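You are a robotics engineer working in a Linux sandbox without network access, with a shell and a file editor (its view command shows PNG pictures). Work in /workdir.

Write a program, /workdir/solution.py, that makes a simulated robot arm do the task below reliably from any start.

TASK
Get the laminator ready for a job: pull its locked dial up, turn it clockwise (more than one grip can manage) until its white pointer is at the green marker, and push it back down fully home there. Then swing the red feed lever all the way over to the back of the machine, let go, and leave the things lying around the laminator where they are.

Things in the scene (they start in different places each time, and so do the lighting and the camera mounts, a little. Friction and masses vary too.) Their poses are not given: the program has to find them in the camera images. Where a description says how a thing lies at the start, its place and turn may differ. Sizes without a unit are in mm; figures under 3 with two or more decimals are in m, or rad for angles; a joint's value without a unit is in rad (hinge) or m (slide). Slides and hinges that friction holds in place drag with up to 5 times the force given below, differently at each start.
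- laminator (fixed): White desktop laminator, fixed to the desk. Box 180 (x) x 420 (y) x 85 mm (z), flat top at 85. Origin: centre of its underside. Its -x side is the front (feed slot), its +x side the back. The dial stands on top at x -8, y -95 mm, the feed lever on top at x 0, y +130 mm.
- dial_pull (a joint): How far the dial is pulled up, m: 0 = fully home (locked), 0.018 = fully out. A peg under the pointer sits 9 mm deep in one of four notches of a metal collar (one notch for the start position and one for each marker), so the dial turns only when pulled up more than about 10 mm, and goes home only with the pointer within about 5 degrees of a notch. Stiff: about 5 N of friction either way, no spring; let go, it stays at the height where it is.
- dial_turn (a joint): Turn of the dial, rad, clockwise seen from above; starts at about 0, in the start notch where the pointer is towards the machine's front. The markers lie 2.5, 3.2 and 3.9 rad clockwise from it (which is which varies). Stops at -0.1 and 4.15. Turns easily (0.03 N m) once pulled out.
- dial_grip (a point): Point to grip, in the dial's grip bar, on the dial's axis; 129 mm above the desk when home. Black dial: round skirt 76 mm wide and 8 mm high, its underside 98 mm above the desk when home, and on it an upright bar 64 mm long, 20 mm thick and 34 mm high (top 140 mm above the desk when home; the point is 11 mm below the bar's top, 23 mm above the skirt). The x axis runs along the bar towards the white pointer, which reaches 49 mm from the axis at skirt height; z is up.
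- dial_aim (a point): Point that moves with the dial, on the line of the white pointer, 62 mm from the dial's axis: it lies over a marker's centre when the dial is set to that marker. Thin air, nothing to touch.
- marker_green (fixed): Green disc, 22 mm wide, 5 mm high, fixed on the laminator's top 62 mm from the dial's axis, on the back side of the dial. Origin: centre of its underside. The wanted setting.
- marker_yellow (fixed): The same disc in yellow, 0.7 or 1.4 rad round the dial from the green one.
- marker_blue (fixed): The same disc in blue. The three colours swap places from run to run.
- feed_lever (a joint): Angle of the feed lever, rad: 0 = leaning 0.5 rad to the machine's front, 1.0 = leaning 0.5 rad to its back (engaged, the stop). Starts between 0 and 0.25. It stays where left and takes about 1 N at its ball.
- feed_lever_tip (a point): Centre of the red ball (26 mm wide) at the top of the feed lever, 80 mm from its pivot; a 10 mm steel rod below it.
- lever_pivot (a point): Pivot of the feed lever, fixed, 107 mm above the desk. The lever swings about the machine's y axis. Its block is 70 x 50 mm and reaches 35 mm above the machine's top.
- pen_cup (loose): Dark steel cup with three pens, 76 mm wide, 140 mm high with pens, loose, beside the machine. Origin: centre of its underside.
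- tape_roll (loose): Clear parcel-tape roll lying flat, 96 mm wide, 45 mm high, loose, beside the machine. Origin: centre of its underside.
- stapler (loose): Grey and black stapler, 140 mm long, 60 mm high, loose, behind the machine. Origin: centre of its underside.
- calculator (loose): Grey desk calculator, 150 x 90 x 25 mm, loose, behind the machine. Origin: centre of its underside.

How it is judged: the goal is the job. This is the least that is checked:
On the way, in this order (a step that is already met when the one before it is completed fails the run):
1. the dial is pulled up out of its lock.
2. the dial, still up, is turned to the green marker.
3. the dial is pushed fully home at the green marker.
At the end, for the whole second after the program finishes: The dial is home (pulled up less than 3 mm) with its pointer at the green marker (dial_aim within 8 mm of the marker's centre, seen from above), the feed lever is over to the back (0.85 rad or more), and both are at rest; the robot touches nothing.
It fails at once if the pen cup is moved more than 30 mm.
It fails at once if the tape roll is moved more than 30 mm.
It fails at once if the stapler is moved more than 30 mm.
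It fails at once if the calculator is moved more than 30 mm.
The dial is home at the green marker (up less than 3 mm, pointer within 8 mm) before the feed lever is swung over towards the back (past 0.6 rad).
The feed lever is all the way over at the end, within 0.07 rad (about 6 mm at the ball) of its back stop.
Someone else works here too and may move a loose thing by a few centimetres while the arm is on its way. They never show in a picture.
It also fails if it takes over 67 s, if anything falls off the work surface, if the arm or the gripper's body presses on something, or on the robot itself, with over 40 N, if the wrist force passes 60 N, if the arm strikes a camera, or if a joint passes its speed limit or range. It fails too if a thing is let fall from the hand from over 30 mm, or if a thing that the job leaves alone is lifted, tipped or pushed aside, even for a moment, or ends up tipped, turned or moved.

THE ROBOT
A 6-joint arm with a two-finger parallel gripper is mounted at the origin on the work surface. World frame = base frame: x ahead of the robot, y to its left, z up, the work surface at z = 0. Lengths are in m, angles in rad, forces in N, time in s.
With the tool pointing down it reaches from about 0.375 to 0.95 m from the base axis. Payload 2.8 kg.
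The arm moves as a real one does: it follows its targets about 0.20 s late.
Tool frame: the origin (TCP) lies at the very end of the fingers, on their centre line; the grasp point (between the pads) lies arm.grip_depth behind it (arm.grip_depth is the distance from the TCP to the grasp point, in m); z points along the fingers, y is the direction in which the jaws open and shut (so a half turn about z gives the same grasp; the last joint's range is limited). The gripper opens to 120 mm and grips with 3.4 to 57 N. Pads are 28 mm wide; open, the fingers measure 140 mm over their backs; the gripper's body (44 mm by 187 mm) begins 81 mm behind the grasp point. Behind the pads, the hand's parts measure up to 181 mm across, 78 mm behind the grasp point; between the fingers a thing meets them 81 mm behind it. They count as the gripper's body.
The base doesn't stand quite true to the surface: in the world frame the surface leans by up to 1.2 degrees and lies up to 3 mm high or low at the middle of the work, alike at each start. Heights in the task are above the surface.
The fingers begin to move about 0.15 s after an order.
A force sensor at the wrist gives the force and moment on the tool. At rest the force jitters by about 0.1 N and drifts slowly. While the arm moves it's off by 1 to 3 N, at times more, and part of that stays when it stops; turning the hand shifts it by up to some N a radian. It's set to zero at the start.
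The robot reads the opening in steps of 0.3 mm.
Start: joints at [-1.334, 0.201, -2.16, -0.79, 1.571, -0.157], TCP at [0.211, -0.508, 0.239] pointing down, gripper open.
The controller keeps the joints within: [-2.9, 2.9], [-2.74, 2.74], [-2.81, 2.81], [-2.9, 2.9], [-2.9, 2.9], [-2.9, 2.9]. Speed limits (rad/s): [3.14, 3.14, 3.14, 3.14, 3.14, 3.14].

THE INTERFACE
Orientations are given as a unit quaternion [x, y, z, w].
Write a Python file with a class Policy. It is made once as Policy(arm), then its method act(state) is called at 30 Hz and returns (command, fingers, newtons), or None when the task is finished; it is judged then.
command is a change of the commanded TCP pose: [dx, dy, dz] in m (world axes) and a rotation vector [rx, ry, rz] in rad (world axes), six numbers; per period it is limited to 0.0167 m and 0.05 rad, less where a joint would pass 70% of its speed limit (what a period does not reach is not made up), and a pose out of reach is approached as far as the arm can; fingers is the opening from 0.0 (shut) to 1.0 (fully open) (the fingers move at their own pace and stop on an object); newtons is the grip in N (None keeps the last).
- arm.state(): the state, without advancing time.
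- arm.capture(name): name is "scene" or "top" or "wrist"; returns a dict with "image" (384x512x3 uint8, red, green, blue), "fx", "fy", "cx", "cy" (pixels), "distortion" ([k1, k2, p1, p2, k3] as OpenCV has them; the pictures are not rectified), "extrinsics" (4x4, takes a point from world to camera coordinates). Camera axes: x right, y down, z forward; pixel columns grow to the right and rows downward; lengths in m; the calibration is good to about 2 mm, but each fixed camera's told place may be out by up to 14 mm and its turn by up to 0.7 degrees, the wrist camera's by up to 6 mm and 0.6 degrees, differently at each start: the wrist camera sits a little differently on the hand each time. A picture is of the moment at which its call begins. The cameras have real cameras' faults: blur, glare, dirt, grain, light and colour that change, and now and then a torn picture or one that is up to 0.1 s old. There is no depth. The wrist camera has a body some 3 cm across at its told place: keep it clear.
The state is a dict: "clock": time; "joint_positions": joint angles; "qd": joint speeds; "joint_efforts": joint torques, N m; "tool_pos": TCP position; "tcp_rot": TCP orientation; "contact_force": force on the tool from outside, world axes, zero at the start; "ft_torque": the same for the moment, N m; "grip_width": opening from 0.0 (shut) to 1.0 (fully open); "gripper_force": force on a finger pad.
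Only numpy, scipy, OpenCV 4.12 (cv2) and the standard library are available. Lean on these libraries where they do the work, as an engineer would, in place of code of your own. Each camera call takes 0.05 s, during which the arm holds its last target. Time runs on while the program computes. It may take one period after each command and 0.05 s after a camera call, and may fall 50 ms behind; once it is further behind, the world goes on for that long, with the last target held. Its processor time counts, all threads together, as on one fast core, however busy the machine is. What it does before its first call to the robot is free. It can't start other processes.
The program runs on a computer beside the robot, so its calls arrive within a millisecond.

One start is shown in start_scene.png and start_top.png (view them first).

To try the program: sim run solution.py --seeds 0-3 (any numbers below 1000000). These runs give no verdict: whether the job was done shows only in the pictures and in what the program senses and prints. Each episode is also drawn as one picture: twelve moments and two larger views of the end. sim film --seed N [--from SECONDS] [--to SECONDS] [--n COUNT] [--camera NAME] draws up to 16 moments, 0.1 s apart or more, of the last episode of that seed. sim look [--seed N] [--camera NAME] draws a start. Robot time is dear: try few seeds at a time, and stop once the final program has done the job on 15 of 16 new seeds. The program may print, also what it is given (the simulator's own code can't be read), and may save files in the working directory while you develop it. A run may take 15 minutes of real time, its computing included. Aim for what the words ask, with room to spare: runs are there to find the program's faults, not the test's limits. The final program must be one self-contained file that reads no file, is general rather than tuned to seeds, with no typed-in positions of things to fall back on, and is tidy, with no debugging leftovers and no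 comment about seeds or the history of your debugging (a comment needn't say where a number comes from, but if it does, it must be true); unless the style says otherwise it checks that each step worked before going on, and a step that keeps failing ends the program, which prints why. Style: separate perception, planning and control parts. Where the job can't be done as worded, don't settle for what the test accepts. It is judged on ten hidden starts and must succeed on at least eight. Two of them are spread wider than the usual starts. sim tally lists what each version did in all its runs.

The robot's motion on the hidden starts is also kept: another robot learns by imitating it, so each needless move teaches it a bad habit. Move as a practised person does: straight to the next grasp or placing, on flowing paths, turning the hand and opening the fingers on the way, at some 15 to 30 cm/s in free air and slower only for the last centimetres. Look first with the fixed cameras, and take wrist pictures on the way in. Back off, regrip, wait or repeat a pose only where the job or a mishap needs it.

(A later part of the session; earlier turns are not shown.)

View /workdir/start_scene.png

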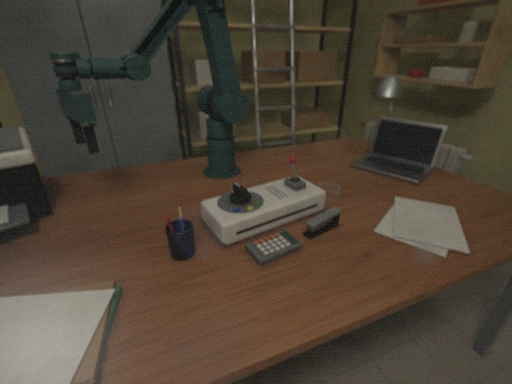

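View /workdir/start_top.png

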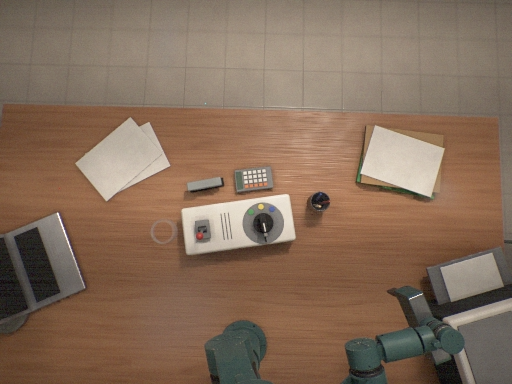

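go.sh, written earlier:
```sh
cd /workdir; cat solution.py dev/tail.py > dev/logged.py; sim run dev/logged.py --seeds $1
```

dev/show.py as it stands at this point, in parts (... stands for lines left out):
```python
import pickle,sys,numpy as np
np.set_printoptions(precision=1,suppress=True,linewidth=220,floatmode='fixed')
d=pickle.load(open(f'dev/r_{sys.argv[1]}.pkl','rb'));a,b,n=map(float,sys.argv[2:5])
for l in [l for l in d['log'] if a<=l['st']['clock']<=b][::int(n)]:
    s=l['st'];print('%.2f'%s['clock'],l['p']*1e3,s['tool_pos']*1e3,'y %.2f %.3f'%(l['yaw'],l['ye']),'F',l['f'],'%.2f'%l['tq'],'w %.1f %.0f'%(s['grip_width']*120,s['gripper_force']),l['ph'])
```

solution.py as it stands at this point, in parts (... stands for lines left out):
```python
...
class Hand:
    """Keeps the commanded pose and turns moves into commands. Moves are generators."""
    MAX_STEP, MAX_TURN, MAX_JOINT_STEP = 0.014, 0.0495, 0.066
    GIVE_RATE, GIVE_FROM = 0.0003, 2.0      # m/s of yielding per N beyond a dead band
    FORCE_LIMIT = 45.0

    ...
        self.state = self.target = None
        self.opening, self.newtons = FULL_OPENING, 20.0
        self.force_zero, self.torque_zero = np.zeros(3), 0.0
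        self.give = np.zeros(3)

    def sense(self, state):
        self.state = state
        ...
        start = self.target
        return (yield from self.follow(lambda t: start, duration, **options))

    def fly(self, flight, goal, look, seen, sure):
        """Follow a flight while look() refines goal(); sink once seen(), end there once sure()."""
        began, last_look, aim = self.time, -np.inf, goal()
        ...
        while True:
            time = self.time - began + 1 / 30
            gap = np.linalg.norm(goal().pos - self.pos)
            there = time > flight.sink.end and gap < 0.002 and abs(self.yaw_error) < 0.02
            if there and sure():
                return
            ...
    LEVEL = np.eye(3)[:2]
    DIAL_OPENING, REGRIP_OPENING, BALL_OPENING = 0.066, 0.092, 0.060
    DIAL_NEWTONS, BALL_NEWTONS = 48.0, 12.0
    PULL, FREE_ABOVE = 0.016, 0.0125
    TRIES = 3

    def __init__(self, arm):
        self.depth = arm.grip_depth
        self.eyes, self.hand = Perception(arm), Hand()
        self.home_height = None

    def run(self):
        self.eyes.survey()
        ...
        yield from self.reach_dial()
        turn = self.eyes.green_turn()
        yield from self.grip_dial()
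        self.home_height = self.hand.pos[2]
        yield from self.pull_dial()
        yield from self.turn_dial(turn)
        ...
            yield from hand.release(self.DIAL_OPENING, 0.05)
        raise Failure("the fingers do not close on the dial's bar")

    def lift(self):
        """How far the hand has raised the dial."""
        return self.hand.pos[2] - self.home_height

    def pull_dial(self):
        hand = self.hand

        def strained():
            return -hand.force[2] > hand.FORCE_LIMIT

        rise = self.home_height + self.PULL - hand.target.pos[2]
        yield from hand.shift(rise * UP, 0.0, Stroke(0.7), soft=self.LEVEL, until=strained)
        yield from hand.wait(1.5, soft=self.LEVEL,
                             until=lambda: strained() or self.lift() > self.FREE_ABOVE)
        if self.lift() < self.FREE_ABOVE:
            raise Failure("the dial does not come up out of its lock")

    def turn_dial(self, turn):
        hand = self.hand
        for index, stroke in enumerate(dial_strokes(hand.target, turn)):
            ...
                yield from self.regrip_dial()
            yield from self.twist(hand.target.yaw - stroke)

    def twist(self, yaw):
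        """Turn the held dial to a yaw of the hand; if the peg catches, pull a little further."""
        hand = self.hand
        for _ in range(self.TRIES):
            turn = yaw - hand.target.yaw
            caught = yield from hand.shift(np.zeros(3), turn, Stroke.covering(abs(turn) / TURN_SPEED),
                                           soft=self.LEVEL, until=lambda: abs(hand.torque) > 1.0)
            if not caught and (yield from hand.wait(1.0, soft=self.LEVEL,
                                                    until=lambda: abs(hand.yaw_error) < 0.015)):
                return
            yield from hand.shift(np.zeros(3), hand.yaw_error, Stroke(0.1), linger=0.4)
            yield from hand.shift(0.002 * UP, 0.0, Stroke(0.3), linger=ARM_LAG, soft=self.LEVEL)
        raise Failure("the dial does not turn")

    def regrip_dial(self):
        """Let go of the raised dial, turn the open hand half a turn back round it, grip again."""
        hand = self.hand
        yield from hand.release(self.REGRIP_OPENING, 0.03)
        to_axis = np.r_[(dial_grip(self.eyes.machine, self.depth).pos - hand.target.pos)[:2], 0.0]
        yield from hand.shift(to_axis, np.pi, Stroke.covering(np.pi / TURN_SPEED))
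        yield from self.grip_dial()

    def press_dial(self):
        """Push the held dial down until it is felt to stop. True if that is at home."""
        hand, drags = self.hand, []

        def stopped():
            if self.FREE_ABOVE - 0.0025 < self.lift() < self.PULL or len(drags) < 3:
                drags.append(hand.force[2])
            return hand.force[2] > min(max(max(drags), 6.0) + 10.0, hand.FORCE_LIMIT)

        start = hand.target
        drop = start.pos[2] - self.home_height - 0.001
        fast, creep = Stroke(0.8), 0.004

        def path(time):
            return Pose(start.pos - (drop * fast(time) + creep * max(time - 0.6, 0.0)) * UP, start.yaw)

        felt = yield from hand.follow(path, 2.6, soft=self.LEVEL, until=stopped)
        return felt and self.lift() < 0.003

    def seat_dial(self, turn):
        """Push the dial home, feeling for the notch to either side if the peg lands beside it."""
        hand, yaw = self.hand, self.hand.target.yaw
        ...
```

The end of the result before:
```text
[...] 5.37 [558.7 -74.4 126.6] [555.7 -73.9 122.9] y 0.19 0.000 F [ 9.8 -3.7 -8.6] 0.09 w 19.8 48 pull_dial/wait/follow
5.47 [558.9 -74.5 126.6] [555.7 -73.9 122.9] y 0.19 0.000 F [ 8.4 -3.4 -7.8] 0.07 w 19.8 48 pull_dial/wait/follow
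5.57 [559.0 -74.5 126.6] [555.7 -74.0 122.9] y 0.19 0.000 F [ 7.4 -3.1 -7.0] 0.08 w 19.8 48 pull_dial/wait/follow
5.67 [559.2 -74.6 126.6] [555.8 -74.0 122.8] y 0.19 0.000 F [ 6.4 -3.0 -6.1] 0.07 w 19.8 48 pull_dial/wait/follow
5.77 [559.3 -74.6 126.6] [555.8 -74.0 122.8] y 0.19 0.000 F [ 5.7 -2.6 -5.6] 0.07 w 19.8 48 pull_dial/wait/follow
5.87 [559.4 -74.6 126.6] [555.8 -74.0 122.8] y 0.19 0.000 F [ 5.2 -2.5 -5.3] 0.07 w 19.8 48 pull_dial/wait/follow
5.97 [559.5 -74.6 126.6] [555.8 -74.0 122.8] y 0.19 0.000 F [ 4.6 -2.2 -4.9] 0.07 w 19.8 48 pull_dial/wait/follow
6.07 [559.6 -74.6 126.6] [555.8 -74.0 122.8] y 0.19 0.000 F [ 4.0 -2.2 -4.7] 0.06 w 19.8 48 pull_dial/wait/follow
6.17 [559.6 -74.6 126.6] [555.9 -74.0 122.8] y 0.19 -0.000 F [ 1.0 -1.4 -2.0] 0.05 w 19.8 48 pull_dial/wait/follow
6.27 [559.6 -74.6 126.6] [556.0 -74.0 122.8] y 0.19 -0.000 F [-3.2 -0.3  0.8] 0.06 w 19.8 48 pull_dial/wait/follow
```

```bash
cd /workdir; python3 - <<'E'
s=open('solution.py').read()
def rep(a,b):
    global s
    assert s.count(a)==1,a
    s=s.replace(a,b)
def between(a,b,new):
    global s
    i=s.index(a);j=s.index(b,i);s=s[:i]+new+s[j:]
rep("GIVE_RATE, GIVE_FROM = 0.0003, 2.0 ","GIVE_RATE, GIVE_FROM = 0.0006, 2.0 ")
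rep("        self.give = np.zeros(3)\n","")
rep("gap < 0.002 and","gap < 0.008 and")
rep('''    def fly(self''','''    def slide(self, speed, soft, until):
        """Move along z at speed() until until(). False if the force limit or the time ends it."""
        start, travel = self.target, 0.0

        def path(time):
            nonlocal travel
            travel += speed() * min(time / 0.15, 1.0) / 30
            return Pose(start.pos + travel * UP, start.yaw)

        yield from self.follow(path, 4.0, soft,
                               lambda: until() or np.linalg.norm(self.force) > self.FORCE_LIMIT)
        return until()

    def relax(self):
        """Take the strain out of the springy arm by aiming at where it is."""
        yield from self.shift(self.pos - self.target.pos, self.yaw_error, Stroke(0.15))

    def fly(self''')
rep("PULL, FREE_ABOVE = 0.016, 0.0125","PULL = 0.016")
rep("        self.home_height = None\n","        self.home = None                # the tool's position on the locked dial\n        self.drag = 0.0                 # force that it takes to slide the dial\n")
rep("self.home_height = self.hand.pos[2]","self.home = self.hand.pos")
between("    def lift(self)","    def turn_dial",'''    def lift(self):
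        """How far the hand has raised the dial."""
        return self.hand.pos[2] - self.home[2]

    def pull_dial(self):
        hand, pulls = self.hand, []

        def out():
            pulls.append(-hand.force[2])
            return self.lift() > self.PULL - 0.002

        if not (yield from hand.slide(lambda: np.clip(3 * (self.PULL - self.lift()), 0.008, 0.025),
                                      self.LEVEL, out)):
            raise Failure("the dial does not come up out of its lock")
        self.drag = np.median(pulls[-8:])

''')
between("    def twist(self","    def seat_dial",'''    def twist(self, yaw):
        """Turn the raised dial to a yaw of the hand; if the peg catches, pull it further."""
        hand = self.hand
        for _ in range(self.TRIES):
            start, turn = hand.target, yaw - hand.target.yaw
            stroke, ease = Stroke.covering(abs(turn) / TURN_SPEED), Stroke(0.4)
            strain = start.pos - (self.home + self.PULL * UP)
            caught = yield from hand.follow(
                lambda t: Pose(start.pos - ease(t) * strain, start.yaw + stroke(t) * turn),
                stroke.end, self.LEVEL, lambda: abs(hand.torque) > 1.0)
            if not caught and (yield from hand.wait(1.0, soft=self.LEVEL,
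                                                    until=lambda: abs(hand.yaw_error) < 0.04)):
                return
            yield from hand.relax()
            yield from hand.wait(2 * ARM_LAG)
            self.home = self.home + 0.004 * UP      # the pads have slipped up the bar
            yield from self.pull_dial()
        raise Failure("the dial does not turn")

    def regrip_dial(self):
        """Let go of the raised dial, turn the open hand half a turn back round it, grip again."""
        hand = self.hand
        yield from hand.release(self.REGRIP_OPENING, 0.024)
        to_axis = self.home + self.PULL * UP - hand.target.pos
        yield from hand.shift(to_axis, np.pi, Stroke.covering(np.pi / TURN_SPEED))
        yield from self.grip_dial()

    def press_dial(self):
        """Push the held dial down until it is felt to stop. True if that is at home."""
        hand = self.hand
        felt = yield from hand.slide(lambda: -np.clip(3 * self.lift(), 0.008, 0.020), self.LEVEL,
                                     lambda: hand.force[2] > self.drag + 8.0)
        home = felt and self.lift() < 0.002
        yield from hand.relax()
        return home

''')
open('solution.py','w').write(s)
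E
bash dev/go.sh 3; python3 dev/show.py 1 3.3 40 3
```

```text
seed 3: ran (21.3 s)
  peaks (forces smoothed over 0.04 s; joint_speed as a share of its limit): {'wrist_N': 31.37, 'joint_speed': 0.45}
  printed:
    dial home: turned 3.90 rad for green at 3.9 rad, 0.0 mm from its first height
    lever over: stop felt True, angles seen [[0.979, 0.001], [0.979, 0.001], [0.95, 0.001]]
    log 1 mounts 3 fits 6 Pose(pos=array([ 0.5558, -0.0737,  0.0779]), yaw=np.float64(0.13535525443781904)) [-0.1332 -0.3076  0.2517]
seed 3 drawn, picture: /workdir/pics/film_6_3.png
1 run
3.30 [555.9 -73.7 110.5] [558.3 -74.5 124.2] y 0.19 0.001 F [-0.6  0.4 -2.0] 0.01 w 66.0 0 reach_dial/fly
3.40 [555.8 -73.7 110.4] [557.7 -74.5 116.7] y 0.19 0.001 F [0.0 0.0 0.0] 0.00 w 66.0 0 grip_dial/grip/follow
3.50 [555.8 -73.7 110.4] [557.1 -74.2 113.2] y 0.19 0.001 F [0.3 0.2 0.2] -0.01 w 66.0 0 grip_dial/grip/follow
3.60 [555.8 -73.7 110.4] [556.9 -74.1 112.1] y 0.19 0.001 F [0.0 0.7 0.5] 0.00 w 65.5 0 grip_dial/grip/follow
3.70 [555.8 -73.7 110.4] [556.6 -74.0 111.5] y 0.19 0.001 F [-0.0  0.5  0.2] 0.01 w 58.9 0 grip_dial/grip/follow
3.80 [555.8 -73.7 110.4] [556.4 -74.0 111.1] y 0.19 0.001 F [0.2 0.7 0.4] -0.01 w 40.1 0 grip_dial/grip/follow
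3.90 [555.8 -73.7 110.6] [556.2 -74.1 110.9] y 0.19 0.001 F [ 1.2 -0.1 -0.7] -0.01 w 19.8 48 pull_dial/slide/follow
4.00 [555.8 -73.7 112.3] [556.2 -74.1 110.9] y 0.19 0.000 F [0.2 0.3 0.9] 0.04 w 19.8 48 pull_dial/slide/follow
4.10 [555.8 -73.7 114.8] [556.2 -74.1 110.9] y 0.19 0.000 F [-0.2  0.4  1.3] 0.06 w 20.1 48 pull_dial/slide/follow
4.20 [555.8 -73.7 117.3] [556.2 -74.1 110.9] y 0.19 0.000 F [ 0.3 -0.2  0.9] 0.06 w 20.1 48 pull_dial/slide/follow
4.30 [556.2 -73.8 119.8] [555.9 -74.0 111.3] y 0.19 0.000 F [ 12.2  -3.9 -13.6] 0.10 w 19.8 48 pull_dial/slide/follow
4.40 [556.8 -73.9 122.3] [555.9 -74.0 113.8] y 0.19 0.000 F [ 12.0  -4.1 -12.7] 0.10 w 19.8 48 pull_dial/slide/follow
4.50 [557.4 -74.1 124.8] [555.8 -73.9 116.2] y 0.19 0.000 F [ 13.2  -4.2 -12.7] 0.10 w 19.8 48 pull_dial/slide/follow
4.60 [558.2 -74.2 127.3] [555.8 -73.9 118.5] y 0.19 0.000 F [ 15.5  -4.7 -12.6] 0.11 w 19.8 48 pull_dial/slide/follow
4.70 [559.0 -74.3 129.4] [555.8 -73.9 120.6] y 0.19 0.000 F [ 15.1  -4.4 -12.5] 0.10 w 19.8 48 pull_dial/slide/follow
4.80 [559.7 -74.5 130.9] [555.8 -73.9 122.5] y 0.19 -0.000 F [ 13.6  -4.0 -13.2] 0.11 w 19.8 48 pull_dial/slide/follow
4.90 [560.4 -74.6 131.9] [555.8 -73.9 124.0] y 0.19 -0.000 F [ 11.8  -3.6 -12.9] 0.11 w 19.8 48 pull_dial/slide/follow
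5.00 [560.9 -74.7 132.4] [555.9 -73.9 125.1] y 0.19 -0.000 F [ 10.5  -3.5 -13.3] 0.12 w 19.8 48 turn_dial/twist/follow
5.10 [560.5 -74.6 131.4] [555.9 -73.9 125.7] y 0.18 0.013 F [  9.8  -3.6 -12.8] 0.10 w 19.8 48 turn_dial/twist/follow
5.20 [558.8 -74.5 128.8] [556.0 -73.9 126.0] y 0.13 0.061 F [  8.0  -3.6 -11.9] 0.11 w 19.8 48 turn_dial/twist/follow
5.30 [557.8 -74.4 127.1] [556.0 -73.9 126.0] y 0.03 0.142 F [  8.5  -3.7 -12.4] 0.10 w 19.8 48 turn_dial/twist/follow
5.40 [558.1 -74.5 126.9] [556.0 -73.9 126.0] y -0.10 0.226 F [  8.0  -3.6 -12.6] 0.12 w 19.8 48 turn_dial/twist/follow
5.50 [558.3 -74.6 126.9] [556.0 -74.0 126.1] y -0.24 0.280 F [  5.3  -3.5 -13.3] 0.12 w 19.8 48 turn_dial/twist/follow
5.60 [558.5 -74.6 126.9] [556.1 -74.0 126.1] y -0.39 0.304 F [ 3.6 -3.0 -9.5] 0.12 w 19.8 48 turn_dial/twist/follow
5.70 [558.5 -74.7 126.9] [556.1 -74.1 126.1] y -0.53 0.314 F [ 1.2 -1.9 -6.3] 0.12 w 19.8 48 turn_dial/twist/follow
5.80 [558.5 -74.7 126.9] [556.1 -74.2 126.1] y -0.67 0.317 F [ 0.7 -2.9 -6.1] 0.10 w 19.8 48 turn_dial/twist/follow
5.90 [558.5 -74.7 126.9] [556.1 -74.3 126.1] y -0.81 0.318 F [-0.4 -2.5 -5.4] 0.09 w 19.8 48 turn_dial/twist/follow
6.00 [558.5 -74.8 126.9] [556.1 -74.4 126.1] y -0.95 0.319 F [-0.6 -3.0 -5.6] 0.11 w 19.8 48 turn_dial/twist/follow
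6.10 [558.5 -74.9 126.9] [556.0 -74.4 126.1] y -1.10 0.319 F [ 0.1 -3.7 -4.8] 0.08 w 19.8 48 turn_dial/twist/follow
6.20 [558.5 -75.0 126.9] [556.0 -74.5 126.1] y -1.24 0.319 F [-1.0 -4.2 -4.2] 0.09 w 19.8 48 turn_dial/twist/follow
6.30 [558.5 -75.1 126.9] [555.9 -74.5 126.1] y -1.38 0.319 F [-1.7 -3.2 -3.5] 0.11 w 19.8 48 turn_dial/twist/follow
6.40 [558.5 -75.1 126.9] [555.9 -74.6 126.1] y -1.52 0.318 F [-1.9 -2.8 -3.5] 0.09 w 19.8 48 turn_dial/twist/follow
6.50 [558.4 -75.2 126.9] [555.8 -74.6 126.1] y -1.64 0.298 F [-3.4 -3.2 -1.7] 0.11 w 19.8 48 turn_dial/twist/follow
6.60 [558.3 -75.3 126.9] [555.7 -74.6 126.1] y -1.72 0.239 F [-4.0 -3.2  0.1] 0.11 w 19.8 48 turn_dial/twist/follow
6.70 [558.2 -75.3 126.9] [555.7 -74.7 126.1] y -1.75 0.155 F [-5.2 -2.5 -0.2] 0.07 w 19.8 48 turn_dial/twist/follow
6.80 [558.0 -75.3 126.9] [555.6 -74.7 126.0] y -1.76 0.077 F [-5.8 -3.1  0.3] 0.06 w 19.8 48 turn_dial/twist/follow
6.90 [557.8 -75.4 126.9] [555.6 -74.7 126.0] y -1.76 0.032 F [-5.4 -3.0  0.5] 0.07 w 19.8 48 turn_dial/regrip_dial/release
7.00 [557.8 -75.4 126.9] [555.5 -74.6 126.0] y -1.76 0.013 F [-3.9 -3.7  0.1] 0.09 w 19.8 48 turn_dial/regrip_dial/release
7.10 [557.8 -75.4 126.9] [556.5 -73.2 126.4] y -1.76 0.007 F [ 1.1 -0.2 -0.8] 0.02 w 26.1 0 turn_dial/regrip_dial/shift
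7.20 [557.8 -75.4 126.9] [557.3 -73.8 127.1] y -1.74 -0.009 F [ 1.3 -0.5  0.3] 0.01 w 50.8 0 turn_dial/regrip_dial/shift
7.30 [557.8 -75.3 126.9] [557.6 -73.8 127.4] y -1.69 -0.061 F [ 1.2 -0.2  0.3] 0.02 w 78.9 0 turn_dial/regrip_dial/shift
7.40 [557.7 -75.3 126.9] [557.5 -73.5 127.3] y -1.59 -0.141 F [0.7 0.5 0.2] -0.01 w 90.4 0 turn_dial/regrip_dial/shift
7.50 [557.6 -75.2 126.9] [557.2 -73.4 126.7] y -1.46 -0.225 F [1.4 0.5 0.3] 0.01 w 91.9 0 turn_dial/regrip_dial/shift
7.60 [557.6 -75.2 126.9] [557.4 -73.6 126.9] y -1.32 -0.279 F [0.7 0.2 0.8] 0.01 w 91.9 0 turn_dial/regrip_dial/shift
7.70 [557.5 -75.1 126.9] [557.3 -73.6 126.8] y -1.18 -0.303 F [ 0.7 -0.2  0.4] -0.00 w 91.9 0 turn_dial/regrip_dial/shift
7.80 [557.4 -75.1 126.9] [557.3 -73.6 126.7] y -1.03 -0.313 F [ 0.5 -0.9  0.6] 0.01 w 91.9 0 turn_dial/regrip_dial/shift
7.90 [557.4 -75.0 126.9] [557.3 -73.5 126.8] y -0.89 -0.316 F [0.2 0.1 1.5] 0.00 w 91.9 0 turn_dial/regrip_dial/shift
8.00 [557.3 -75.0 126.9] [557.3 -73.5 126.8] y -0.75 -0.317 F [0.4 0.4 0.5] 0.01 w 91.9 0 turn_dial/regrip_dial/shift
8.10 [557.2 -74.9 126.9] [557.3 -73.5 126.8] y -0.61 -0.318 F [0.9 0.5 0.5] 0.01 w 91.9 0 turn_dial/regrip_dial/shift
8.20 [557.1 -74.8 126.9] [557.5 -73.6 126.9] y -0.47 -0.318 F [-0.1  0.2  0.2] 0.00 w 91.9 0 turn_dial/regrip_dial/shift
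8.30 [557.1 -74.8 126.9] [557.6 -73.6 127.0] y -0.32 -0.318 F [-0.1  0.7  1.4] 0.01 w 91.9 0 turn_dial/regrip_dial/shift
8.40 [557.0 -74.7 126.9] [557.6 -73.6 127.1] y -0.18 -0.318 F [ 0.2 -0.5  1.0] 0.01 w 91.9 0 turn_dial/regrip_dial/shift
8.50 [556.9 -74.7 126.9] [557.6 -73.6 127.0] y -0.04 -0.318 F [0.6 0.5 0.6] 0.02 w 91.9 0 turn_dial/regrip_dial/shift
8.60 [556.9 -74.6 126.9] [557.6 -73.6 127.0] y 0.10 -0.318 F [0.6 0.8 0.7] 0.01 w 91.9 0 turn_dial/regrip_dial/shift
8.70 [556.8 -74.5 126.9] [557.6 -73.6 127.1] y 0.24 -0.318 F [0.4 0.8 0.5] 0.01 w 91.9 0 turn_dial/regrip_dial/shift
8.80 [556.7 -74.5 126.9] [557.6 -73.6 127.0] y 0.39 -0.319 F [-0.1  0.6  0.4] 0.00 w 91.9 0 turn_dial/regrip_dial/shift
8.90 [556.7 -74.4 126.9] [557.6 -73.6 127.0] y 0.53 -0.319 F [ 0.4  0.1 -0.0] -0.01 w 91.9 0 turn_dial/regrip_dial/shift
9.00 [556.6 -74.4 126.9] [557.2 -73.5 126.8] y 0.67 -0.319 F [ 0.8 -0.0  0.3] 0.00 w 91.9 0 turn_dial/regrip_dial/shift
9.10 [556.5 -74.3 126.9] [556.9 -73.5 126.6] y 0.81 -0.319 F [1.0 0.6 0.5] 0.02 w 91.9 0 turn_dial/regrip_dial/shift
9.20 [556.4 -74.2 126.9] [557.1 -73.5 126.8] y 0.95 -0.319 F [0.1 0.3 0.7] 0.02 w 91.9 0 turn_dial/regrip_dial/shift
9.30 [556.4 -74.2 126.9] [557.0 -73.5 126.7] y 1.10 -0.319 F [-0.2  0.0  1.1] 0.02 w 91.9 0 turn_dial/regrip_dial/shift
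9.40 [556.3 -74.1 126.9] [556.9 -73.4 126.7] y 1.23 -0.309 F [-0.0  0.1  0.8] -0.00 w 91.9 0 turn_dial/regrip_dial/shift
9.50 [556.3 -74.1 126.9] [556.8 -73.4 126.6] y 1.32 -0.266 F [ 0.6 -0.6  1.3] 0.01 w 91.9 0 turn_dial/regrip_dial/shift
9.60 [556.2 -74.1 126.9] [556.7 -73.4 126.5] y 1.37 -0.188 F [-0.0 -0.1  1.0] 0.01 w 91.9 0 turn_dial/regrip_dial/shift
9.70 [556.2 -74.1 126.9] [556.6 -73.4 126.5] y 1.39 -0.103 F [-0.1 -0.2  0.6] 0.01 w 91.9 0 turn_dial/regrip_dial/shift
9.80 [556.2 -74.1 126.9] [556.6 -73.3 126.5] y 1.39 -0.045 F [-0.4 -0.1 -0.2] 0.01 w 91.9 0 turn_dial/regrip_dial/grip_dial
9.90 [556.2 -74.1 126.9] [556.6 -73.3 126.5] y 1.39 -0.017 F [-0.2 -0.4 -0.0] 0.00 w 91.9 0 turn_dial/regrip_dial/grip_dial
10.00 [556.2 -74.1 126.9] [556.4 -73.3 126.4] y 1.39 -0.006 F [-0.2 -0.2 -0.4] -0.01 w 89.9 0 turn_dial/regrip_dial/grip_dial
10.10 [556.2 -74.1 126.9] [556.3 -73.2 126.3] y 1.39 -0.002 F [ 0.1  0.0 -0.4] 0.01 w 75.6 0 turn_dial/regrip_dial/grip_dial
10.20 [556.2 -74.1 126.9] [556.2 -73.2 126.3] y 1.39 0.000 F [-0.2 -0.3 -0.2] -0.03 w 49.5 0 turn_dial/regrip_dial/grip_dial
10.30 [556.2 -74.1 126.9] [556.2 -73.2 126.2] y 1.39 0.001 F [-2.6  0.0  2.2] 0.01 w 21.1 2 turn_dial/regrip_dial/grip_dial
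10.40 [556.1 -74.1 126.9] [555.8 -73.1 126.1] y 1.38 0.007 F [-4.9  1.3  5.0] 0.03 w 19.8 48 turn_dial/twist/follow
10.50 [556.0 -74.1 126.9] [555.8 -73.1 126.1] y 1.34 0.043 F [-3.5  0.6  2.6] 0.03 w 19.8 48 turn_dial/twist/follow
10.60 [555.9 -74.1 126.9] [555.8 -73.1 126.1] y 1.26 0.117 F [-3.4  0.6  2.0] 0.08 w 19.8 48 turn_dial/twist/follow
10.70 [555.8 -74.1 126.9] [555.9 -73.1 126.1] y 1.14 0.203 F [-2.6  0.3  1.8] 0.07 w 19.8 48 turn_dial/twist/follow
10.80 [555.8 -74.1 126.9] [555.9 -73.1 126.1] y 0.99 0.269 F [-2.1  0.4  1.0] 0.07 w 19.8 48 turn_dial/twist/follow
10.90 [555.8 -74.1 126.9] [556.0 -73.2 126.1] y 0.85 0.301 F [-1.0  0.1 -1.0] 0.08 w 19.8 48 turn_dial/twist/follow
11.00 [555.8 -74.1 126.9] [556.1 -73.3 126.2] y 0.71 0.314 F [ 1.3  0.2 -2.6] 0.07 w 19.8 48 turn_dial/twist/follow
11.10 [555.8 -74.1 126.9] [556.2 -73.4 126.2] y 0.57 0.319 F [ 2.6  0.2 -4.2] 0.09 w 19.8 48 turn_dial/twist/follow
11.20 [555.9 -74.1 126.9] [556.3 -73.5 126.2] y 0.43 0.320 F [ 4.4  0.3 -5.7] 0.09 w 19.8 48 turn_dial/twist/follow
11.30 [556.1 -74.1 126.9] [556.3 -73.6 126.2] y 0.28 0.321 F [ 5.4 -1.2 -8.0] 0.11 w 19.8 48 turn_dial/twist/follow
11.40 [556.4 -74.1 126.9] [556.4 -73.7 126.2] y 0.14 0.321 F [ 6.8 -1.1 -9.5] 0.10 w 19.8 48 turn_dial/twist/follow
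11.50 [556.7 -74.1 126.9] [556.4 -73.8 126.2] y 0.00 0.321 F [ 7.8 -1.9 -9.8] 0.10 w 19.8 48 turn_dial/twist/follow
11.60 [557.0 -74.1 126.9] [556.4 -74.0 126.2] y -0.14 0.321 F [  8.7  -2.5 -10.7] 0.11 w 19.8 48 turn_dial/twist/follow
11.70 [557.5 -74.1 126.9] [556.4 -74.1 126.2] y -0.28 0.320 F [  8.9  -2.9 -11.0] 0.09 w 19.8 48 turn_dial/twist/follow
11.80 [557.9 -74.2 126.9] [556.4 -74.3 126.2] y -0.41 0.309 F [  8.9  -3.1 -12.0] 0.10 w 19.8 48 turn_dial/twist/follow
11.90 [558.4 -74.3 126.9] [556.4 -74.4 126.2] y -0.51 0.263 F [  9.9  -3.6 -11.1] 0.08 w 19.8 48 turn_dial/twist/follow
12.00 [558.8 -74.4 126.9] [556.3 -74.5 126.2] y -0.55 0.184 F [  9.2  -3.5 -11.6] 0.08 w 19.8 48 turn_dial/twist/follow
12.10 [559.2 -74.5 126.9] [556.3 -74.6 126.2] y -0.56 0.099 F [  8.5  -4.3 -10.6] 0.08 w 19.8 48 turn_dial/twist/follow
12.20 [559.6 -74.7 126.9] [556.3 -74.6 126.2] y -0.56 0.043 F [  7.9  -4.3 -10.4] 0.08 w 19.8 48 turn_dial/twist/wait
12.30 [559.8 -74.8 126.0] [556.3 -74.7 126.2] y -0.56 0.017 F [ 4.7 -3.4 -9.2] 0.08 w 19.8 48 seat_dial/press_dial/slide
12.40 [559.9 -74.8 124.1] [556.3 -74.7 126.2] y -0.56 0.007 F [ 3.4 -3.2 -8.4] 0.07 w 19.8 48 seat_dial/press_dial/slide
12.50 [559.8 -74.9 122.1] [556.5 -74.7 126.1] y -0.56 0.003 F [-10.0   0.4   9.4] 0.03 w 19.8 48 seat_dial/press_dial/slide
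12.60 [559.2 -74.9 120.1] [556.6 -74.8 124.4] y -0.56 0.002 F [-9.5  0.4 10.3] 0.04 w 19.8 48 seat_dial/press_dial/slide
12.70 [558.7 -74.9 118.1] [556.6 -74.8 122.7] y -0.56 0.002 F [-11.0   0.6  10.3] 0.06 w 19.8 48 seat_dial/press_dial/slide
12.80 [558.1 -74.9 116.1] [556.6 -74.8 120.9] y -0.56 0.002 F [-12.5   0.9  10.7] 0.02 w 19.8 48 seat_dial/press_dial/slide
12.90 [557.4 -74.9 114.1] [556.7 -74.8 119.1] y -0.56 0.002 F [-13.8   1.6  10.2] 0.02 w 19.8 48 seat_dial/press_dial/slide
13.00 [556.7 -74.9 112.1] [556.7 -74.8 117.3] y -0.56 0.002 F [-15.7   1.7  10.2] 0.04 w 19.8 48 seat_dial/press_dial/slide
13.10 [555.9 -74.9 110.5] [556.7 -74.8 115.7] y -0.56 0.002 F [-14.5   1.4  10.4] 0.05 w 19.8 48 seat_dial/press_dial/slide
13.20 [555.2 -74.9 109.4] [556.6 -74.9 114.3] y -0.56 0.001 F [-12.8   1.8  10.4] 0.03 w 19.8 48 seat_dial/press_dial/slide
13.30 [554.6 -74.9 108.6] [556.6 -74.9 113.1] y -0.56 0.001 F [-11.4   1.9  10.2] 0.04 w 19.8 48 seat_dial/press_dial/slide
13.40 [554.1 -74.9 107.8] [556.6 -74.9 112.4] y -0.56 0.001 F [-9.8  2.1 10.3] 0.04 w 19.8 48 seat_dial/press_dial/slide
13.50 [553.7 -74.8 107.0] [556.5 -74.9 111.8] y -0.56 0.000 F [-8.5  2.4 10.3] 0.05 w 19.8 48 seat_dial/press_dial/slide
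13.60 [553.3 -74.8 106.2] [556.5 -74.9 111.3] y -0.56 0.000 F [-7.7  2.3  9.9] 0.05 w 19.8 48 seat_dial/press_dial/slide
13.70 [552.9 -74.8 105.4] [556.5 -74.9 111.1] y -0.56 0.000 F [-10.4   3.4  16.0] 0.05 w 19.8 48 seat_dial/press_dial/slide
13.80 [552.8 -74.7 105.2] [556.5 -74.9 111.0] y -0.56 0.000 F [-13.7   4.1  21.2] 0.04 w 19.8 48 seat_dial/press_dial/relax
13.90 [556.5 -74.9 111.0] [556.6 -74.9 111.0] y -0.56 0.000 F [-15.9   4.8  25.9] 0.04 w 19.8 48 seat_dial/press_dial/relax
14.00 [556.5 -74.9 111.0] [556.6 -74.9 111.0] y -0.56 0.000 F [-15.9   4.9  25.5] 0.01 w 19.8 48 seat_dial/release/wait
14.15 [556.5 -74.9 111.0] [556.2 -74.7 109.8] y -0.56 -0.000 F [1.0 0.6 0.7] -0.01 w 23.1 0 seat_dial/release/wait
14.25 [556.5 -74.9 111.6] [555.0 -74.1 108.6] y -0.56 -0.000 F [0.8 1.1 2.2] -0.01 w 46.2 0 swing_lever/fly
14.35 [556.5 -74.9 115.7] [555.0 -74.6 108.4] y -0.56 -0.001 F [0.6 0.1 1.1] -0.00 w 58.4 0 swing_lever/fly
14.45 [556.5 -74.9 125.1] [555.5 -74.9 110.3] y -0.56 -0.001 F [0.2 0.0 1.4] -0.00 w 59.9 0 swing_lever/fly
14.55 [556.3 -73.8 139.1] [555.5 -74.8 114.8] y -0.56 -0.004 F [-0.0  0.1  1.2] -0.01 w 59.9 0 swing_lever/fly
14.65 [554.6 -66.6 155.0] [555.8 -74.7 123.8] y -0.54 -0.027 F [ 0.5 -0.2  1.6] -0.00 w 59.9 0 swing_lever/fly
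14.75 [550.7 -50.1 171.0] [555.7 -74.7 137.1] y -0.49 -0.077 F [0.4 0.8 1.6] 0.00 w 59.9 0 swing_lever/fly
14.85 [544.8 -25.4 187.0] [554.4 -69.1 152.2] y -0.41 -0.135 F [-0.6 -1.4  2.1] -0.01 w 59.9 0 swing_lever/fly
14.95 [538.2   2.7 202.0] [553.9 -55.3 170.1] y -0.32 -0.177 F [ 0.1 -0.3  1.7] -0.02 w 59.9 0 swing_lever/fly
15.05 [531.6  30.9 212.9] [550.9 -33.4 187.6] y -0.23 -0.197 F [-0.4 -1.2  2.1] 0.00 w 59.9 0 swing_lever/fly
15.15 [524.9  59.1 218.5] [544.9  -6.9 202.3] y -0.14 -0.205 F [1.0 0.6 3.4] -0.01 w 59.9 0 swing_lever/fly
15.25 [518.2  87.4 219.9] [538.8  20.9 214.0] y -0.05 -0.207 F [-0.6  0.0  2.0] -0.00 w 59.9 0 swing_lever/fly
15.40 [510.7 119.2 219.9] [529.0  63.4 222.6] y 0.05 -0.176 F [0.6 2.1 1.1] 0.01 w 59.9 0 swing_lever/fly
15.50 [505.9 139.8 219.9] [523.4  85.1 224.1] y 0.11 -0.171 F [ 1.2 -1.2  2.3] -0.02 w 59.9 0 swing_lever/fly
15.65 [504.3 146.3 219.9] [514.9 120.8 224.5] y 0.14 -0.082 F [0.9 2.1 2.5] -0.00 w 59.9 0 swing_lever/fly
15.75 [504.8 146.6 219.9] [511.3 133.8 224.2] y 0.14 -0.040 F [0.3 0.7 2.0] -0.00 w 59.9 0 swing_lever/fly
15.90 [505.7 147.0 217.4] [507.1 142.9 222.8] y 0.14 -0.011 F [-0.6  0.4  1.7] -0.00 w 59.9 0 swing_lever/fly
16.05 [506.1 147.2 207.2] [506.5 145.7 222.3] y 0.14 -0.004 F [0.0 0.2 2.2] -0.02 w 59.9 0 swing_lever/fly
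16.15 [506.3 147.3 196.8] [505.4 146.3 217.7] y 0.14 -0.002 F [-0.6  0.2  1.9] -0.01 w 59.9 0 swing_lever/fly
16.30 [506.4 147.4 180.4] [505.6 146.9 204.2] y 0.14 -0.001 F [0.1 0.0 2.0] 0.01 w 59.9 0 swing_lever/fly
16.40 [506.4 147.4 171.4] [506.8 147.4 196.1] y 0.14 -0.000 F [-0.2  0.2  3.4] -0.02 w 59.9 0 swing_lever/fly
16.55 [506.4 147.4 164.5] [505.3 147.1 178.5] y 0.14 -0.000 F [-0.2 -0.2  0.7] -0.01 w 59.9 0 swing_lever/fly
16.65 [506.4 147.4 163.7] [506.8 147.2 172.1] y 0.14 -0.000 F [ 0.1 -0.2  2.3] -0.01 w 59.9 0 swing_lever/fly
16.75 [506.4 147.4 163.7] [506.0 147.2 166.3] y 0.14 -0.000 F [-0.4 -0.1 -0.2] -0.01 w 59.9 0 swing_lever/grip/follow
16.85 [506.4 147.4 163.7] [506.5 147.3 164.7] y 0.14 -0.000 F [-0.3  0.4  0.0] -0.01 w 59.9 0 swing_lever/grip/follow
16.95 [506.4 147.4 163.7] [506.8 147.3 164.4] y 0.14 -0.000 F [-0.5  0.6  0.6] -0.01 w 56.9 0 swing_lever/grip/follow
17.05 [506.4 147.4 163.7] [506.7 147.7 164.2] y 0.14 0.000 F [-0.3  0.7  0.7] -0.01 w 44.9 0 swing_lever/grip/follow
17.15 [506.4 147.4 163.7] [506.6 147.6 164.1] y 0.14 0.001 F [-0.3  2.5  0.6] -0.01 w 26.9 2 swing_lever/grip/follow
17.25 [506.9 147.5 163.9] [506.7 146.9 164.0] y 0.14 0.000 F [-0.0 -2.3  0.8] 0.01 w 25.1 12 swing_lever/carry_ball/follow
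17.35 [509.7 147.8 164.8] [506.7 146.9 164.0] y 0.14 0.000 F [-1.1 -2.2  2.6] 0.02 w 25.1 12 swing_lever/carry_ball/follow
17.45 [516.4 148.7 166.8] [506.7 146.9 164.0] y 0.14 0.000 F [-3.3 -2.7  5.8] -0.01 w 25.1 12 swing_lever/carry_ball/follow
17.55 [526.5 150.1 168.7] [508.1 147.1 164.3] y 0.14 0.000 F [-6.6 -3.7  9.3] -0.01 w 25.1 12 swing_lever/carry_ball/follow
17.65 [538.2 151.7 169.3] [514.3 148.0 166.1] y 0.14 0.000 F [-5.3 -3.3  8.1] -0.01 w 25.1 12 swing_lever/carry_ball/follow
17.75 [549.8 153.2 168.0] [523.6 149.3 167.7] y 0.14 0.000 F [-3.7 -2.4  7.0] -0.02 w 25.1 12 swing_lever/carry_ball/follow
17.85 [559.7 154.6 165.5] [534.4 150.8 168.2] y 0.14 0.000 F [-4.0 -0.7  5.8] -0.01 w 25.1 12 swing_lever/carry_ball/follow
17.95 [566.0 155.4 163.1] [545.5 152.3 167.2] y 0.14 0.001 F [-2.7 -1.7  4.8] -0.01 w 25.1 12 swing_lever/carry_ball/follow
18.05 [569.6 155.9 161.5] [555.1 153.7 165.0] y 0.14 0.001 F [-1.9 -2.1  4.9] -0.02 w 25.1 12 swing_lever/carry_ball/follow
18.15 [570.9 156.1 161.0] [562.1 154.6 162.7] y 0.14 0.001 F [-1.0 -2.6  4.4] -0.01 w 25.1 12 swing_lever/carry_ball/follow
18.25 [571.7 156.2 160.6] [566.3 155.2 160.9] y 0.14 0.001 F [-1.4 -2.1  3.0] -0.02 w 25.1 12 swing_lever/carry_ball/follow
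18.35 [572.5 156.3 160.2] [568.4 155.5 159.9] y 0.14 0.001 F [-2.1 -2.2  2.2] 0.00 w 25.1 12 swing_lever/carry_ball/follow
18.45 [573.3 156.4 159.7] [569.7 155.7 159.3] y 0.14 0.001 F [-2.8 -3.0  0.6] 0.01 w 25.1 12 swing_lever/carry_ball/follow
18.55 [574.2 156.4 159.2] [570.7 155.8 158.8] y 0.14 0.000 F [-3.2 -3.2 -0.5] 0.02 w 25.1 12 swing_lever/carry_ball/follow
18.65 [575.0 156.5 158.7] [571.6 156.0 158.3] y 0.14 0.000 F [-3.7 -3.2 -1.2] 0.00 w 25.1 12 swing_lever/carry_ball/follow
18.75 [575.3 156.5 158.5] [572.1 156.0 158.0] y 0.14 0.000 F [-13.0  -4.7   8.1] -0.03 w 25.1 12 swing_lever/release/wait
18.85 [575.3 156.5 158.5] [572.4 156.1 157.8] y 0.14 0.000 F [-16.2  -5.2  10.9] -0.05 w 25.1 12 swing_lever/release/wait
18.95 [575.3 156.5 158.6] [575.0 158.0 158.9] y 0.14 0.001 F [-0.3  0.5  0.4] -0.00 w 38.8 0 swing_lever/leave_lever
19.10 [575.3 156.5 163.8] [575.3 158.1 158.7] y 0.14 0.001 F [-0.1  0.5  0.3] -0.01 w 58.9 0 swing_lever/leave_lever
19.20 [575.3 156.5 175.0] [575.3 158.0 158.7] y 0.14 0.001 F [0.1 0.3 0.8] -0.01 w 59.9 0 swing_lever/leave_lever
19.35 [575.3 156.5 198.6] [573.4 157.3 163.3] y 0.14 0.001 F [-1.0 -0.1  0.1] 0.01 w 59.9 0 swing_lever/leave_lever
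19.45 [575.3 156.5 211.7] [573.8 156.8 174.1] y 0.14 0.000 F [-0.9 -0.1 -1.4] -0.00 w 59.9 0 swing_lever/leave_lever
19.60 [575.3 156.5 219.7] [576.3 157.4 200.0] y 0.14 0.001 F [-0.1  0.1  1.6] -0.01 w 59.9 0 swing_lever/leave_lever
19.70 [575.3 156.5 219.9] [575.4 157.1 209.0] y 0.14 0.000 F [0.2 0.2 0.4] -0.00 w 59.9 0 swing_lever/leave_lever
19.80 [575.3 156.5 219.9] [575.6 157.1 216.0] y 0.14 0.001 F [ 0.4 -0.0  1.2] -0.01 w 59.9 0 swing_lever/leave_lever
19.90 [575.3 156.5 219.9] [575.1 157.2 218.1] y 0.14 0.000 F [-0.1  0.8  0.9] -0.00 w 59.9 0 swing_lever/leave_lever
20.00 [575.3 156.5 219.9] [574.8 156.9 218.6] y 0.14 0.000 F [-0.4  0.9  0.9] 0.00 w 59.9 0
```

View /workdir/pics/film_6_3.png

```bash
cd /workdir; cat > dev/shots.py <<'E'
import pickle,sys,numpy as np,cv2
d=pickle.load(open(f'dev/r_{sys.argv[1]}.pkl','rb'));w=[s for s in d['shots'] if s['name']=='wrist'][-int(sys.argv[2]):]
ims=[cv2.putText(s['image'][...,::-1].copy(),'%.2f'%s['state']['clock'],(5,375),0,.8,(255,255,255),2) for s in w]
while len(ims)%4:ims.append(ims[0]*0)
cv2.imwrite('dev/a.png',np.vstack([np.hstack(ims[i:i+4]) for i in range(0,len(ims),4)]))
E
python3 dev/shots.py 1 12
```

View /workdir/dev/a.png

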